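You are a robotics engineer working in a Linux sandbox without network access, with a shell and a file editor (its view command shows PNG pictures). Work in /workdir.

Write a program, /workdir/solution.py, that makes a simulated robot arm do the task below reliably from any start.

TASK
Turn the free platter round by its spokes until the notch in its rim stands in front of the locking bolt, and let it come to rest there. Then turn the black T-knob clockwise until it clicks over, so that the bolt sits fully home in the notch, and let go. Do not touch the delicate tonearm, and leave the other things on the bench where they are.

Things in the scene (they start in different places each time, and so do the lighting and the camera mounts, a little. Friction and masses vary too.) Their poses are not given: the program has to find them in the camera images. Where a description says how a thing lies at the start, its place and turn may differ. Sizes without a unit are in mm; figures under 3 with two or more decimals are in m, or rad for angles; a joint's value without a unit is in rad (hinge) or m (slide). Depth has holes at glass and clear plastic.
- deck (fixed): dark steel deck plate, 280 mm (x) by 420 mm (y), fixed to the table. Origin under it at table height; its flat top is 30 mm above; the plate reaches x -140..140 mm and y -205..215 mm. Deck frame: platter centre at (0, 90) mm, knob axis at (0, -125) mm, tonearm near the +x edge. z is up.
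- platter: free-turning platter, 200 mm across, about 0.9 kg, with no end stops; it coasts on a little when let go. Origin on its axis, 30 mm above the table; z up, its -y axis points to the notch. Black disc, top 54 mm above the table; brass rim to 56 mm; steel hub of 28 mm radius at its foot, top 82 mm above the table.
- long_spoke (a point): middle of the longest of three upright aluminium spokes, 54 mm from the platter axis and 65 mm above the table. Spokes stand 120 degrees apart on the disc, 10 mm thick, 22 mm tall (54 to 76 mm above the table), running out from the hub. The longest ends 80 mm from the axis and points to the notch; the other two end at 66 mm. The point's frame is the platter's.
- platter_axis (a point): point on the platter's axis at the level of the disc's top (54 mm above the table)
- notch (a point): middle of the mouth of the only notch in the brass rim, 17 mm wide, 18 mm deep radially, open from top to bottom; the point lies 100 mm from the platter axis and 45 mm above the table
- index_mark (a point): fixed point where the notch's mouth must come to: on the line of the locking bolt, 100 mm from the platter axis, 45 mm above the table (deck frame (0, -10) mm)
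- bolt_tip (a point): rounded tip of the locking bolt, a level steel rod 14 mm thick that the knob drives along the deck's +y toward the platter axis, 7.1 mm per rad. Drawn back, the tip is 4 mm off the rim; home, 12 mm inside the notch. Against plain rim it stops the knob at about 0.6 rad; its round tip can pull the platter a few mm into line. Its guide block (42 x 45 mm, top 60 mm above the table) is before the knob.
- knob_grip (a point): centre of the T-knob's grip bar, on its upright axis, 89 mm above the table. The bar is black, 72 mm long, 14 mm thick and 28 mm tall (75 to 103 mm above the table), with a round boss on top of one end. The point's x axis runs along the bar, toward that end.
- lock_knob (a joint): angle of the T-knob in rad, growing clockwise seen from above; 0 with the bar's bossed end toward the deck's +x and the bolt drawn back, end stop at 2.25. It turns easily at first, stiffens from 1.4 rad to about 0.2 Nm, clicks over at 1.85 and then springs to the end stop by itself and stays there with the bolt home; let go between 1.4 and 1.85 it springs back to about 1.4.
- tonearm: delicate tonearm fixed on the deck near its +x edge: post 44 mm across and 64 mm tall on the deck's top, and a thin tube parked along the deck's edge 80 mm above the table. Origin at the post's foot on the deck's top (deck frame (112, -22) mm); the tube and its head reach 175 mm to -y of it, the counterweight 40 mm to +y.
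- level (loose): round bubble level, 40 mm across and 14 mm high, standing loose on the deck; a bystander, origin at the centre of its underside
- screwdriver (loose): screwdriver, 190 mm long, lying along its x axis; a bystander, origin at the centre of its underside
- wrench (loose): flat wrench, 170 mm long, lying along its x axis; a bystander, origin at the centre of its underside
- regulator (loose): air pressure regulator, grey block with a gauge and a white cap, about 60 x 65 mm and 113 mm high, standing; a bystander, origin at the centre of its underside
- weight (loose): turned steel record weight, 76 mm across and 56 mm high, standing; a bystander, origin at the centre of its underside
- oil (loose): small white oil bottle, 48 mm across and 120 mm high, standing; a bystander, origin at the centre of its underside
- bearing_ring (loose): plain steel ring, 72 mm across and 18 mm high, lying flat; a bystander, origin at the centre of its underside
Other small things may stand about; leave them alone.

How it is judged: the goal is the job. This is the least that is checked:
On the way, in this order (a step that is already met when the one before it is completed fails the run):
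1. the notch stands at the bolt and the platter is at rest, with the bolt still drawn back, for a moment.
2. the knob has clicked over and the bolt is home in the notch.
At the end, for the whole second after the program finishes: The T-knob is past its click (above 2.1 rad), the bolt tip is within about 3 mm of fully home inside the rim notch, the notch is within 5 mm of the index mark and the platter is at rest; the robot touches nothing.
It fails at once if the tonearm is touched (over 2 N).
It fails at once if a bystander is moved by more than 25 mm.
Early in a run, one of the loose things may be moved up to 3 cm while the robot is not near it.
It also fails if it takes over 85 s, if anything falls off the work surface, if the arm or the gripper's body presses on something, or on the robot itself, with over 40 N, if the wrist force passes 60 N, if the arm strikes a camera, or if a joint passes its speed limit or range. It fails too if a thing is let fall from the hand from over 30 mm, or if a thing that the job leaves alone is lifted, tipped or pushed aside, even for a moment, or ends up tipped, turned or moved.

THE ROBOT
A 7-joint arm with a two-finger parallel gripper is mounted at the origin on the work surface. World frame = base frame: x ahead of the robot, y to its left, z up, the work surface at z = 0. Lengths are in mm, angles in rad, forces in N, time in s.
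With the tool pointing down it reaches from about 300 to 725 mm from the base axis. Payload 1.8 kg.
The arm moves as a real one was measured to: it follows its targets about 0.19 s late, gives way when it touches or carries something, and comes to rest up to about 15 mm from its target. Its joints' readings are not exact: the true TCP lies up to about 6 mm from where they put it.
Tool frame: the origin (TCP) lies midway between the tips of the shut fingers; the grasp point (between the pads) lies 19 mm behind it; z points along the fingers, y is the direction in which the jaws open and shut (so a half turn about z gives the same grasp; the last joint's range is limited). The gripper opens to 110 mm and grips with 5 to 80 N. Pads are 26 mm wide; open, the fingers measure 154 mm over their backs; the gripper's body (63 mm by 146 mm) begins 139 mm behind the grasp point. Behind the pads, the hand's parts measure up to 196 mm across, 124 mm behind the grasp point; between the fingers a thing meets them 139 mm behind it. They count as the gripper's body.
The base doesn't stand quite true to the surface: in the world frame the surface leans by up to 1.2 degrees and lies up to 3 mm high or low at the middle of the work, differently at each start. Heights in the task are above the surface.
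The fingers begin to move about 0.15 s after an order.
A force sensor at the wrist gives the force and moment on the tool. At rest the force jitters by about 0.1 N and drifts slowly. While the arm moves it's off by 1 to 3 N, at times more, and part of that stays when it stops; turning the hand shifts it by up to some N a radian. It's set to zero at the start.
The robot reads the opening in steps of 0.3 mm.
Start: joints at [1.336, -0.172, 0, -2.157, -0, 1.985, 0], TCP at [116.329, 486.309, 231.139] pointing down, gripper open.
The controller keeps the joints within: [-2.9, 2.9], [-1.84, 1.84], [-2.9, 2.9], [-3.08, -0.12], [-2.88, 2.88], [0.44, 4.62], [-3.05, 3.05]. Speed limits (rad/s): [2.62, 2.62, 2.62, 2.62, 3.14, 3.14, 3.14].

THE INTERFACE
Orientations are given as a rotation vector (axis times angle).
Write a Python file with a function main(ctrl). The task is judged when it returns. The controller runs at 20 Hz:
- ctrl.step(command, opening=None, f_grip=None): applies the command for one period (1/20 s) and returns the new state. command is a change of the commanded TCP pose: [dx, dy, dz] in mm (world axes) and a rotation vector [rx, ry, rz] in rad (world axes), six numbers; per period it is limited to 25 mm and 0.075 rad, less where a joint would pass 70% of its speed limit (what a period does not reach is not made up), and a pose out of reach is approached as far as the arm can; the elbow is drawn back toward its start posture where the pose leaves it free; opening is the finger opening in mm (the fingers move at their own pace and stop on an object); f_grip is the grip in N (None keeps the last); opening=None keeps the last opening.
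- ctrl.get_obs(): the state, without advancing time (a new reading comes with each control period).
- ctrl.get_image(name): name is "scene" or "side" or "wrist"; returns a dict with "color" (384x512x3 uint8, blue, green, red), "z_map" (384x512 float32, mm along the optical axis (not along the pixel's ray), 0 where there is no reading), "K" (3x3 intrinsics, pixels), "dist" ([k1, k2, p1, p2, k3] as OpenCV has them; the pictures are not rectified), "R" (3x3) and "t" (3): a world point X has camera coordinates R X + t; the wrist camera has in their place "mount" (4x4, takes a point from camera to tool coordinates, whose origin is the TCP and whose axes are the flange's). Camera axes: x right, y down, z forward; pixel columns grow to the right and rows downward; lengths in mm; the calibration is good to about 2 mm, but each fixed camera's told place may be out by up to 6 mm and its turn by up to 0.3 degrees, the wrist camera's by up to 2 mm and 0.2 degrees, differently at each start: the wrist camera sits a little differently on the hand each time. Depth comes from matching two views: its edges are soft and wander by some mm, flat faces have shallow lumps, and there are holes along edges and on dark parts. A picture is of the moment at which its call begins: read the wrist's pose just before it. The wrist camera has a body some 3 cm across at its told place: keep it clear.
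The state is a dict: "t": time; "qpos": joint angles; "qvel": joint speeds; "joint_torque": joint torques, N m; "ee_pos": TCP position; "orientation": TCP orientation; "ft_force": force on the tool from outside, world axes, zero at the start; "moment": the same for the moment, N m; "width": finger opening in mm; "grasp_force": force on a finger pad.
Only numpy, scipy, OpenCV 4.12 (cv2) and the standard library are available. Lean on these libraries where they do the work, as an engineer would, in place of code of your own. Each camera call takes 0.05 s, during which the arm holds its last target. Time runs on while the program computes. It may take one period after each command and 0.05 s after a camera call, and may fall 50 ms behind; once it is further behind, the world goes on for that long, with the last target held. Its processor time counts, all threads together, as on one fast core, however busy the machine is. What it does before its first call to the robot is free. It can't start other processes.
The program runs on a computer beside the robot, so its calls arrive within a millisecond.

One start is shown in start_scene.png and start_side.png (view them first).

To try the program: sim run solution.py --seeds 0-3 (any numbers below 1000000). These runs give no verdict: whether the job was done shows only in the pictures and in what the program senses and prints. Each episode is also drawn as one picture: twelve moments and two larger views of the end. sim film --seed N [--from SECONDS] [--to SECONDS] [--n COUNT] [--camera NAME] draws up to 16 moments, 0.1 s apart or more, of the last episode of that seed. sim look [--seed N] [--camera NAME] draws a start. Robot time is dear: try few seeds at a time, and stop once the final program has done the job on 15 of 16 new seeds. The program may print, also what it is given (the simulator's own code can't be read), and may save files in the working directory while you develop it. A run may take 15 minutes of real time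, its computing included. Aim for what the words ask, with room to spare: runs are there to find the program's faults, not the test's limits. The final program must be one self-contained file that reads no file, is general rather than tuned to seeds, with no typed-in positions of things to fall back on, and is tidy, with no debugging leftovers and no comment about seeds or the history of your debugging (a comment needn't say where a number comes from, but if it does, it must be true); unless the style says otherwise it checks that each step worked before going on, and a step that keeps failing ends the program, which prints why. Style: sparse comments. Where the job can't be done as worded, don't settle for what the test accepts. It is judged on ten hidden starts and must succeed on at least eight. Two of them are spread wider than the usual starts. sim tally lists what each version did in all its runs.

```bash
cd /workdir; ls -la; sim --help; sim run --help; nproc; python3 -c "import matplotlib; print(1)"
```

View /workdir/start_scene.png

View /workdir/start_side.png

```text
total 608
drwxr-xr-x  3 agent agent   4096 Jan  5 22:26 .
drwxr-xr-x 23 root  root    4096 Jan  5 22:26 ..
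drwxr-xr-x  2 agent agent   4096 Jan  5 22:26 pics
-rw-r--r--  1 agent agent 307287 Jan  1  1970 start_scene.png
-rw-r--r--  1 agent agent 298945 Jan  1  1970 start_side.png
usage: sim [-h] {run,look,film,tally} ...

positional arguments:
  {run,look,film,tally}

options:
  -h, --help            show this help message and exit
usage: sim run [-h] [--seeds SEEDS] [--film] program

positional arguments:
  program

options:
  -h, --help     show this help message and exit
  --seeds SEEDS
  --film
4
Traceback (most recent call last):
  File "<string>", line 1, in <module>
    import matplotlib; print(1)
    ^^^^^^^^^^^^^^^^^
ModuleNotFoundError: No module named 'matplotlib'
```

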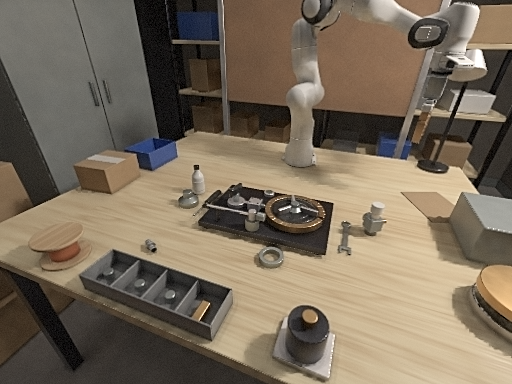

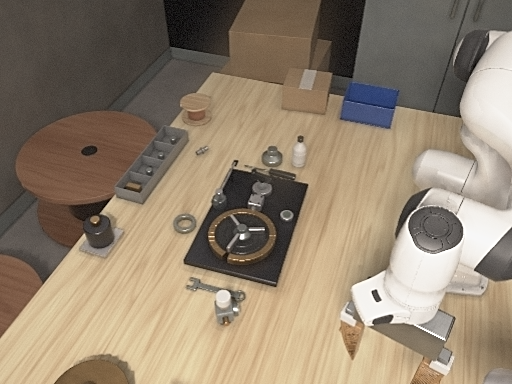

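```bash
cd /workdir; sim look --help; sim film --help; mkdir -p d; cat > cap0.py <<'E'
import numpy as np, pickle, time
def main(ctrl):
    o=ctrl.get_obs(); print(o)
    D={n:ctrl.get_image(n) for n in ("scene","side","wrist")}
    for n in D: print(n,{k:v for k,v in D[n].items() if k not in("color","z_map")})
    D['obs']=o
    pickle.dump(D,open('d/c0_%d.pkl'%(time.time()*1000%1e8),'wb'))
E
sim run cap0.py --seeds 0; ls d pics; for s in 1 2 3 4 5 6; do sim look --seed $s --camera side; done
```

```text
usage: sim look [-h] [--seed SEED] [--camera CAMERA]

options:
  -h, --help       show this help message and exit
  --seed SEED
  --camera CAMERA
usage: sim film [-h] [--seed SEED] [--from START] [--to STOP] [--n N]
                [--camera CAMERA]

options:
  -h, --help       show this help message and exit
  --seed SEED
  --from START
  --to STOP
  --n N
  --camera CAMERA
seed 0: ran (1.45 s)
  peaks (forces smoothed over 0.04 s; joint_speed as a share of its limit): {'wrist_N': 0.06, 'joint_speed': 0.0}
  printed:
    {'t': 0.0, 'qpos': array([ 1.33597030e+00, -1.72989578e-01, -1.16813099e-03, -2.15618748e+00,
           -1.61179072e-07,  1.98553119e+00,  1.67567388e-05]), 'qvel': array([-9.07268536e-04, -2.39677565e-04, -6.26078117e-04,  5.68963438e-05,
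            4.61164261e-04,  1.02155593e-03,  1.60251609e-04]), 'joint_torque': array([ 2.33385892e-02, -2.68864515e+01, -4.19414564e-02,  2.48370678e+01,
            7.35902768e-01,  2.53868602e+00, -3.68975127e-02]), 'ee_pos': array([117.00791012, 486.69368834, 232.06231615]), 'orientation': array([-2.46625063, -1.94348713, -0.00268182]), 'ft_force': array([0., 0., 0.]), 'moment': array([-0.00156379, -0.00101152, -0.00235219]), 'grasp_force': 0.0, 'width': 110.376}
    scene {'K': array([[254.79260575,   0.        , 258.65814148],
           [  0.        , 254.79260575, 194.39930258],
           [  0.        ,   0.        ,   1.        ]]), 'dist': array([0.01468135, 0.        , 0.        , 0.        , 0.        ]), 'R': array([[-0.360316  ,  0.93264694,  0.01849516],
           [ 0.49428178,  0.20769902, -0.84412478],
           [-0.79111181, -0.29500984, -0.53582767]]), 't': array([ 215.14020405, -196.62342057, 1374.67205769])}
    side {'K': array([[468.28096968,   0.        , 252.96162401],
           [  0.        , 468.28096968, 189.69171078],
           [  0.        ,   0.        ,   1.        ]]), 'dist': array([0.01071943, 0.        , 0.        , 0.        , 0.        ]), 'R': array([[-0.94547279, -0.32550161,  0.01139729],
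           [-0.24028179,  0.67345977, -0.69908268],
           [ 0.21987693, -0.66370222, -0.71495   ]]), 't': array([ 507.04997697,  212.48623502, 1367.00286188])}
    wrist {'K': array([[369.48431607,   0.        , 252.51753793],
           [  0.        , 369.48431607, 193.5489602 ],
           [  0.        ,   0.        ,   1.        ]]), 'dist': array([-0.09683315,  0.        ,  0.        ,  0.        ,  0.        ]), 'mount': array([[ 1.08883994e-04, -9.67730374e-01, -2.51987921e-01,
             8.41198680e+01],
           [ 9.99999944e-01,  1.84875254e-04, -2.77891935e-04,
            -2.16205698e+01],
           [ 3.15510797e-04, -2.51987877e-01,  9.67730340e-01,
            -2.21255021e+02],
           [ 0.00000000e+00,  0.00000000e+00,  0.00000000e+00,
             1.00000000e+00]])}
1 run
d:
c0_88125917.pkl

pics:
picture: /workdir/pics/look_1.png
picture: /workdir/pics/look_2.png
picture: /workdir/pics/look_3.png
picture: /workdir/pics/look_4.png
picture: /workdir/pics/look_5.png
picture: /workdir/pics/look_6.png
```

```bash
cd /workdir; python3 -c "
import cv2,numpy as np,pickle,glob
I=[cv2.imread(f'pics/look_{s}.png') for s in range(1,7)];print(I[0].shape)
I=[cv2.resize(i,(640,480)) for i in I]
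cv2.imwrite('m.png',np.vstack([np.hstack(I[:3]),np.hstack(I[3:])]))
D=pickle.load(open(glob.glob('d/c0*')[0],'rb'))
r=[]
for n in ('scene','side','wrist'):
  z=D[n]['z_map']; r.append(np.vstack([D[n]['color'],cv2.applyColorMap(((z%400)/400*255).astype('u1'),2)]))
cv2.imwrite('m2.png',np.hstack(r))
"
```

View /workdir/m.png

View /workdir/m2.png

```text
(384, 512, 3)
```

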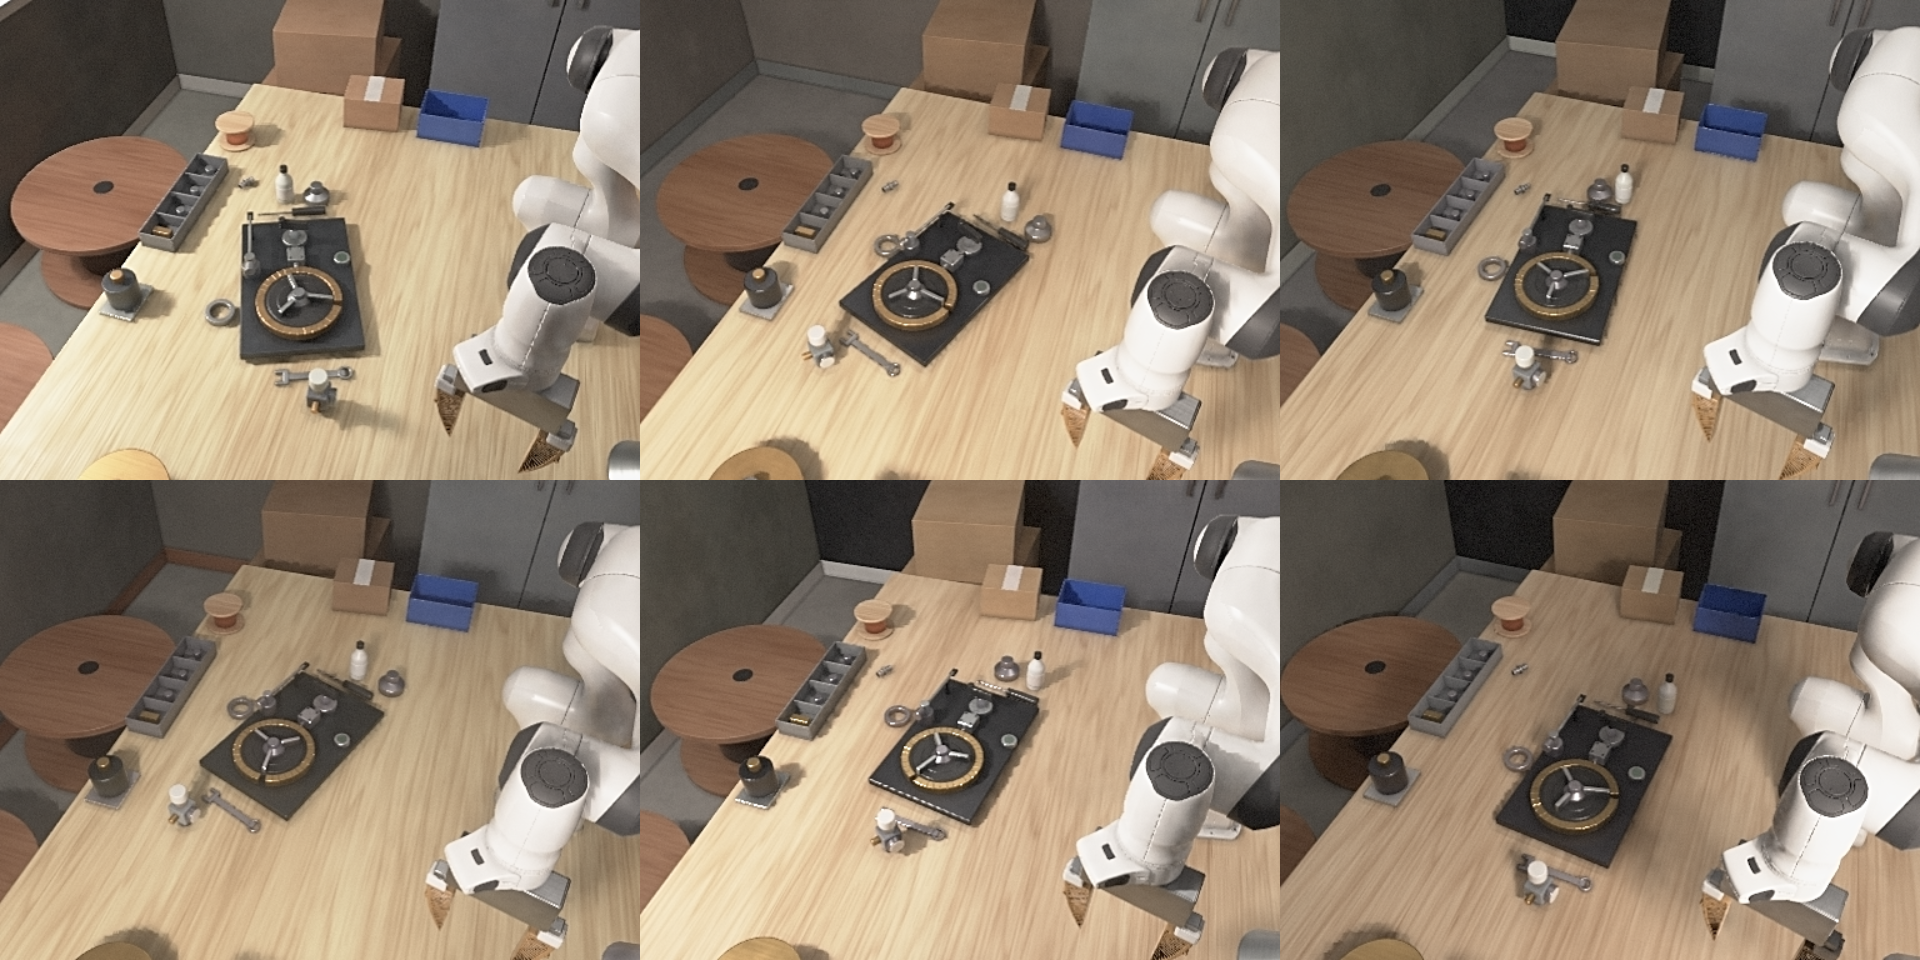

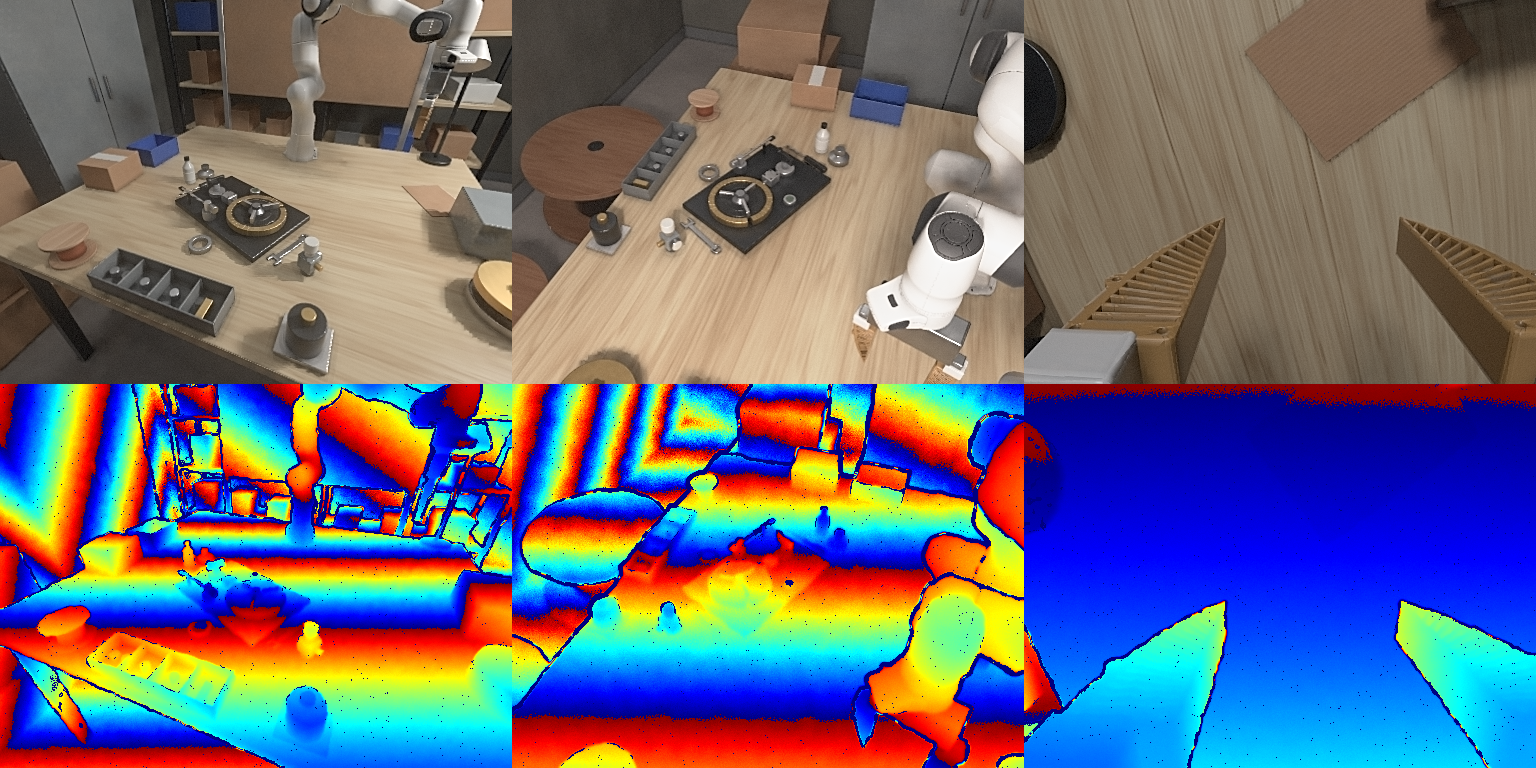

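```bash
cd /workdir; cat > base.py <<'E'
import cv2
import numpy as np
from scipy.spatial.transform import Rotation as Rot

def rot2(a):
    return np.array([[np.cos(a), -np.sin(a)], [np.sin(a), np.cos(a)]])

class View:
    def __init__(self, img, obs=None):
        self.color, self.depth, self.K, self.dist = img["color"], img["z_map"], img["K"], img["dist"]
        if "mount" in img:
            tool = Rot.from_rotvec(obs["orientation"]).as_matrix()
            self.R = (tool @ img["mount"][:3, :3]).T
            self.t = -self.R @ (tool @ img["mount"][:3, 3] + obs["ee_pos"])
        else:
            self.R, self.t = img["R"], img["t"]
    def cloud(self):
        v, u = np.nonzero(self.depth > 0)
        xy = cv2.undistortPoints(np.c_[u, v].astype(np.float32)[:, None], self.K, self.dist)[:, 0]
        return (np.c_[xy, np.ones(len(xy))] * self.depth[v, u, None] - self.t) @ self.R

def fit_plane(pts, plane, bands):
    A = np.c_[pts[:, :2], np.ones(len(pts))]
    for band in bands:
        near = np.abs(pts[:, 2] - A @ plane) < band
        plane = np.linalg.lstsq(A[near], pts[near, 2], rcond=None)[0]
    return plane

def find_deck(views):
    cell, lo, n = 5.0, np.array([50.0, -650.0]), (200, 260)
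    tot, cnt = np.zeros(n), np.zeros(n)
    for view in views:
        p = view.cloud()
        ij = np.floor((p[:, :2] - lo) / cell).astype(int)
        keep = (ij >= 0).all(1) & (ij < n).all(1) & (p[:, 2] > -30) & (p[:, 2] < 140)
        p, ij = p[keep], ij[keep]
        plane = fit_plane(p[::5], np.zeros(3), (20, 10, 5, 3))
        h = p[:, 2] - p[:, :2] @ plane[:2] - plane[2]
        np.add.at(tot, tuple(ij.T), h); np.add.at(cnt, tuple(ij.T), 1)
    h = tot / np.maximum(cnt, 1)
    seen = cnt > 0
    layers = np.dstack([seen & (h < 12), seen & (abs(h - 30) < 9), seen & (abs(h - 62) < 18)]).astype(np.float32)
    g = np.stack(np.meshgrid(*[np.arange(-58, 59) * cell] * 2, indexing="ij"), -1)
    best = (-1,)
    for yaw in np.radians(np.arange(-180, 180, 4)):
        x, y = np.moveaxis(g @ rot2(yaw), -1, 0)
        out = np.maximum(abs(x) - 140, abs(y - 5) - 210)
        platter = np.hypot(x, y - 90) < 100
        tpl = np.dstack([(out > 0) & (out < 25), (out <= 0) & ~platter, platter]).astype(np.float32)
        _, s, _, (j, i) = cv2.minMaxLoc(cv2.matchTemplate(layers, tpl, cv2.TM_CCORR) / tpl.sum())
        if s > best[0]: best = (s, lo + (np.array([i, j]) + 58.5) * cell, yaw)
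    return best, plane

def down(yaw): return Rot.from_euler("xz", [np.pi, yaw])
E
cat base.py > cap1.py; cat >> cap1.py <<'E'
import pickle,time
def main(ctrl):
    o=ctrl.get_obs()
    raw=[ctrl.get_image(n) for n in("scene","side")]
    (s,c,yaw),plane=find_deck([View(r) for r in raw])
    print(s,c,yaw,plane,ctrl.get_obs()['t'])
    S=dict(p=o['ee_pos'].copy(),R=Rot.from_rotvec(o['orientation'])); L=[];V=[]
    def go(p,y,T,hold=1.0,op=None):
        p0=S['p'].copy();R0=S['R'];dr=(down(y)*R0.inv()).as_rotvec();n=int(T*20)
        for k in range(1,n+1+int(hold*20)):
            u=min(k/n,1);u=u*u*(3-2*u)
            pn=p0+(np.array(p)-p0)*u;Rn=Rot.from_rotvec(dr*u)*R0
            o=ctrl.step(np.r_[pn-S['p'],(Rn*S['R'].inv()).as_rotvec()],opening=op);S['p']=pn;S['R']=Rn
            L.append((o,pn,Rn.as_rotvec()))
        print(round(o['t'],2),(o['ee_pos']-pn).round(1),(Rot.from_rotvec(o['orientation'])*Rn.inv()).as_rotvec().round(3),o['ft_force'].round(1),o['qpos'].round(2),o['width'])
    def snap(): V.append((ctrl.get_obs(),ctrl.get_image('wrist')))
    W=lambda x,y,z:np.r_[c+rot2(yaw)@[x,y],z]
    go(W(0,20,230),yaw-np.pi/2+.8,3,0);go(W(0,20,230),yaw-np.pi/2,1);snap()
    go(W(0,60,140),yaw-np.pi/2,1.5);snap()
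    go(W(0,30,110),yaw-np.pi/2,1.5,op=10);snap()
    for k in range(8): go(W(k+1,30,110),yaw-np.pi/2,.1,.5)
    for k in range(8): go(W(7-k,30,110),yaw-np.pi/2,.1,.5)
    go(W(0,30,140),yaw-np.pi/2,.7,op=0);snap()
    go(W(0,-125,140),yaw,2,op=110);snap()
    go(W(0,70,140),yaw,2);snap()
    pickle.dump((raw,V,L,(c,yaw,plane)),open('d/c1_%d.pkl'%(c[0]*1000+abs(c[1])),'wb'))
E
python3 -c "
from base import *
import pickle,glob,time
D=pickle.load(open(glob.glob('d/c0*')[0],'rb'));t=time.process_time()
print(find_deck([View(D['scene']),View(D['side'])]),time.process_time()-t)
" && sim run cap1.py --seeds 0-1; ls d
```

```text
((0.7520154714584351, array([582.5, -87.5]), np.float64(-0.4188790204786391)), array([-0.00443936,  0.01248668, -1.41815879])) 1.7293262139999999
seed 0: ran (29.47 s, 0.47 s of it while the program computed)
  peaks (forces smoothed over 0.04 s; joint_speed as a share of its limit): {'wrist_N': 0.9, 'joint_speed': 0.43}
  printed:
    0.7520154714584351 [582.5 -87.5] -0.4188790204786391 [-0.00443936  0.01248668 -1.41815879] 0.5667
    3.57 [-7.9 -0.2 -1. ] [-0.014 -0.024  0.059] [  1.8 -10.5  -0.1] [ 0.28  0.07 -0.4  -1.89  0.02  1.98  1.  ] 110.376
    5.57 [ 2.2 -1.5 -3.1] [-0.001 -0.019  0.017] [-2.7 -9.4 -0.1] [ 0.09  0.11 -0.22 -1.84  0.03  1.97  1.83] 110.376
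    8.12 [-3.5  0.   1.8] [0.006 0.012 0.015] [-2.4 -9.  -0. ] [ 0.02  0.22 -0.08 -1.9   0.03  2.11  1.9 ] 110.376
    10.67 [-2.8  2.7  3.2] [ 0.011  0.01  -0.012] [-2.6 -9.1  0.2] [-0.06  0.23 -0.05 -1.97  0.03  2.19  1.88] 9.927999999999999
    11.32 [-3.7  2.7  3.2] [ 0.011  0.01  -0.011] [-2.9 -9.2 -0. ] [-0.06  0.23 -0.04 -1.97  0.02  2.19  1.88] 9.927999999999999
    11.92 [-4.5  2.8  3.2] [ 0.011  0.01  -0.011] [-2.6 -9.1  0. ] [-0.07  0.23 -0.04 -1.97  0.02  2.19  1.88] 9.927999999999999
    12.52 [-5.4  2.9  2.9] [ 0.011  0.01  -0.011] [-2.7 -8.9 -0.1] [-0.07  0.23 -0.03 -1.97  0.02  2.19  1.88] 9.927999999999999
    13.12 [-6.2  3.   2.7] [ 0.011  0.01  -0.011] [-2.6 -9.   0.1] [-0.08  0.23 -0.03 -1.97  0.02  2.19  1.88] 9.927999999999999
    13.72 [-7.   3.1  2.4] [ 0.011  0.009 -0.011] [-2.9 -9.   0. ] [-0.08  0.23 -0.02 -1.97  0.02  2.19  1.88] 9.927999999999999
    14.32 [-7.9  3.2  2.1] [ 0.011  0.009 -0.011] [-3.  -8.8  0.2] [-0.08  0.23 -0.02 -1.97  0.02  2.19  1.88] 9.927999999999999
    14.92 [-8.7  3.3  1.8] [ 0.011  0.009 -0.011] [-2.8 -9.1 -0. ] [-0.09  0.23 -0.02 -1.97  0.02  2.19  1.88] 9.927999999999999
    15.52 [-8.5  3.3  1.8] [ 0.011  0.008 -0.011] [-3.  -9.3  0. ] [-0.09  0.23 -0.02 -1.97  0.02  2.19  1.88] 9.927999999999999
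    16.12 [-7.5  3.2  1.8] [ 0.011  0.008 -0.01 ] [-2.8 -9.  -0.1] [-0.09  0.23 -0.02 -1.97  0.02  2.19  1.88] 9.927999999999999
    16.72 [-6.6  3.1  1.8] [ 0.011  0.008 -0.01 ] [-2.8 -8.9  0.1] [-0.09  0.23 -0.02 -1.97  0.02  2.19  1.88] 9.927999999999999
    17.32 [-5.7  2.9  1.8] [ 0.011  0.008 -0.009] [-2.7 -9.1 -0. ] [-0.09  0.23 -0.02 -1.97  0.02  2.19  1.88] 9.927999999999999
    17.92 [-4.7  2.8  1.8] [ 0.011  0.008 -0.009] [-2.9 -9.1 -0.1] [-0.09  0.23 -0.02 -1.97  0.02  2.19  1.88] 9.927999999999999
    18.52 [-3.8  2.7  1.7] [ 0.011  0.008 -0.008] [-2.8 -9.2 -0.1] [-0.09  0.23 -0.02 -1.97  0.02  2.19  1.88] 9.927999999999999
    19.12 [-2.8  2.6  1.8] [ 0.012  0.008 -0.008] [-2.7 -9.2 -0.1] [-0.09  0.23 -0.02 -1.97  0.02  2.19  1.88] 9.927999999999999
    19.72 [-1.9  2.4  1.8] [ 0.012  0.008 -0.007] [-2.8 -9.2 -0. ] [-0.09  0.23 -0.01 -1.97  0.02  2.19  1.88] 9.927999999999999
    20.32 [-1.   2.3  1.8] [ 0.012  0.008 -0.007] [-2.7 -9.1  0. ] [-0.09  0.23 -0.01 -1.97  0.02  2.19  1.88] 9.927999999999999
    22.02 [ 5.2  2.  -3.7] [ 0.01  -0.019 -0.006] [-2.6 -8.8  0. ] [-0.09  0.2  -0.01 -1.96  0.02  2.17  1.88] 0.584
    25.07 [ 8.3  0.8 -2. ] [ 0.009 -0.005 -0.012] [ 3.5 -6.3  0.3] [-0.35  0.13 -0.01 -2.04  0.01  2.17  0.06] 110.084
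    28.12 [1.5 1.  0.1] [ 0.012 -0.023  0.012] [ 3.4 -6.1  0.1] [-0.12  0.22  0.08 -1.92 -0.    2.16  0.37] 110.084
seed 1: ran (29.54 s, 0.54 s of it while the program computed)
  peaks (forces smoothed over 0.04 s; joint_speed as a share of its limit): {'wrist_N': 0.75, 'joint_speed': 0.43}
  printed:
    0.7738037705421448 [567.5  67.5] 0.3490658503988659 [-1.83661580e-02 -2.87300614e-03  9.10423359e+00] 0.6417
    3.64 [-7.3 -2.6 -0.3] [-0.008 -0.017  0.047] [-3.6  0.5 -1.2] [ 0.51 -0.01 -0.35 -1.98 -0.01  1.99  0.54] 110.376
    5.64 [ 1.6 -4.7 -1.6] [-0.008 -0.019  0.02 ] [-4.8  3.8  0.2] [ 0.34  0.02 -0.19 -1.95 -0.01  1.99  1.35] 110.376
    8.19 [-1.7 -6.   2.4] [-0.014  0.009  0.02 ] [-4.9  3.8  0.3] [ 0.28  0.09 -0.06 -2.08 -0.01  2.16  1.42] 110.376
    10.74 [-2.2 -4.4  3.4] [-0.014  0.009 -0.005] [-4.7  3.8  0.2] [ 0.21  0.14 -0.05 -2.1  -0.01  2.22  1.4 ] 9.927999999999999
    11.39 [-3.1 -4.3  3.4] [-0.013  0.009 -0.005] [-4.6  3.7  0. ] [ 0.21  0.14 -0.04 -2.1  -0.01  2.22  1.4 ] 9.927999999999999
    11.99 [-3.9 -4.3  3.3] [-0.012  0.008 -0.005] [-4.6  3.5  0.1] [ 0.2   0.14 -0.03 -2.1  -0.01  2.23  1.4 ] 9.927999999999999
    12.59 [-4.8 -4.4  3. ] [-0.012  0.008 -0.004] [-4.7  3.9  0.3] [ 0.2   0.14 -0.03 -2.1  -0.01  2.23  1.4 ] 9.927999999999999
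    13.19 [-5.6 -4.4  2.7] [-0.011  0.008 -0.004] [-4.8  3.7  0.2] [ 0.2   0.14 -0.03 -2.1  -0.01  2.23  1.4 ] 9.927999999999999
    13.79 [-6.4 -4.5  2.4] [-0.011  0.008 -0.004] [-4.7  3.8  0.2] [ 0.19  0.14 -0.02 -2.1  -0.01  2.23  1.4 ] 9.927999999999999
    14.39 [-7.3 -4.6  2.1] [-0.011  0.008 -0.003] [-4.7  3.8  0.2] [ 0.19  0.14 -0.02 -2.1  -0.01  2.23  1.4 ] 9.927999999999999
    14.99 [-7.7 -4.6  1.9] [-0.01   0.008 -0.003] [-4.7  4.   0.2] [ 0.19  0.14 -0.02 -2.1  -0.01  2.23  1.4 ] 9.927999999999999
    15.59 [-7.5 -4.6  1.9] [-0.01   0.007 -0.003] [-4.7  3.8  0. ] [ 0.19  0.15 -0.02 -2.09 -0.01  2.23  1.4 ] 9.927999999999999
    16.19 [-6.5 -4.4  1.9] [-0.01   0.007 -0.003] [-4.9  3.7  0. ] [ 0.19  0.15 -0.02 -2.09 -0.01  2.23  1.4 ] 9.927999999999999
    16.79 [-5.6 -4.2  1.9] [-0.01   0.007 -0.003] [-5.   3.8  0.1] [ 0.19  0.15 -0.02 -2.09 -0.01  2.23  1.4 ] 9.927999999999999
    17.39 [-4.6 -4.   1.8] [-0.01   0.007 -0.004] [-4.9  3.7  0.1] [ 0.19  0.15 -0.02 -2.09 -0.01  2.23  1.4 ] 9.927999999999999
    17.99 [-3.6 -3.8  1.8] [-0.01   0.007 -0.004] [-5.  4.  0.] [ 0.19  0.15 -0.02 -2.09 -0.01  2.23  1.4 ] 9.927999999999999
    18.59 [-2.7 -3.6  1.8] [-0.01   0.007 -0.004] [-5.   3.9  0.2] [ 0.19  0.15 -0.02 -2.09 -0.01  2.23  1.4 ] 9.927999999999999
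    19.19 [-1.7 -3.4  1.8] [-0.01   0.007 -0.005] [-4.9  3.8  0.2] [ 0.18  0.15 -0.02 -2.09 -0.01  2.23  1.4 ] 9.927999999999999
    19.79 [-0.8 -3.2  1.8] [-0.01   0.007 -0.005] [-4.9  3.7  0.1] [ 0.18  0.15 -0.02 -2.09 -0.01  2.23  1.4 ] 9.927999999999999
    20.39 [ 0.2 -3.1  1.8] [-0.01   0.007 -0.005] [-4.9  3.6  0.2] [ 0.18  0.15 -0.02 -2.09 -0.01  2.23  1.4 ] 9.927999999999999
    22.09 [ 5.8 -2.  -3.6] [-0.005 -0.019 -0.005] [-4.9  4.   0.1] [ 0.18  0.11 -0.01 -2.08 -0.01  2.21  1.4 ] 0.584
    25.14 [ 1.7 -1.6  0.2] [-0.01  -0.022 -0.009] [-2.8 -0.3  0.1] [-0.07  0.22 -0.01 -1.92 -0.01  2.16 -0.42] 110.084
    28.19 [ 2.9 -1.3 -1. ] [-0.     0.014  0.014] [-2.7 -0.2  0.1] [ 0.15  0.11  0.09 -2.07 -0.01  2.16 -0.12] 110.084
seed 0 drawn, picture: /workdir/pics/film_3_0.png
seed 1 drawn, picture: /workdir/pics/film_3_1.png
2 run
c0_88125917.pkl
c1_567567.pkl
c1_582587.pkl
```

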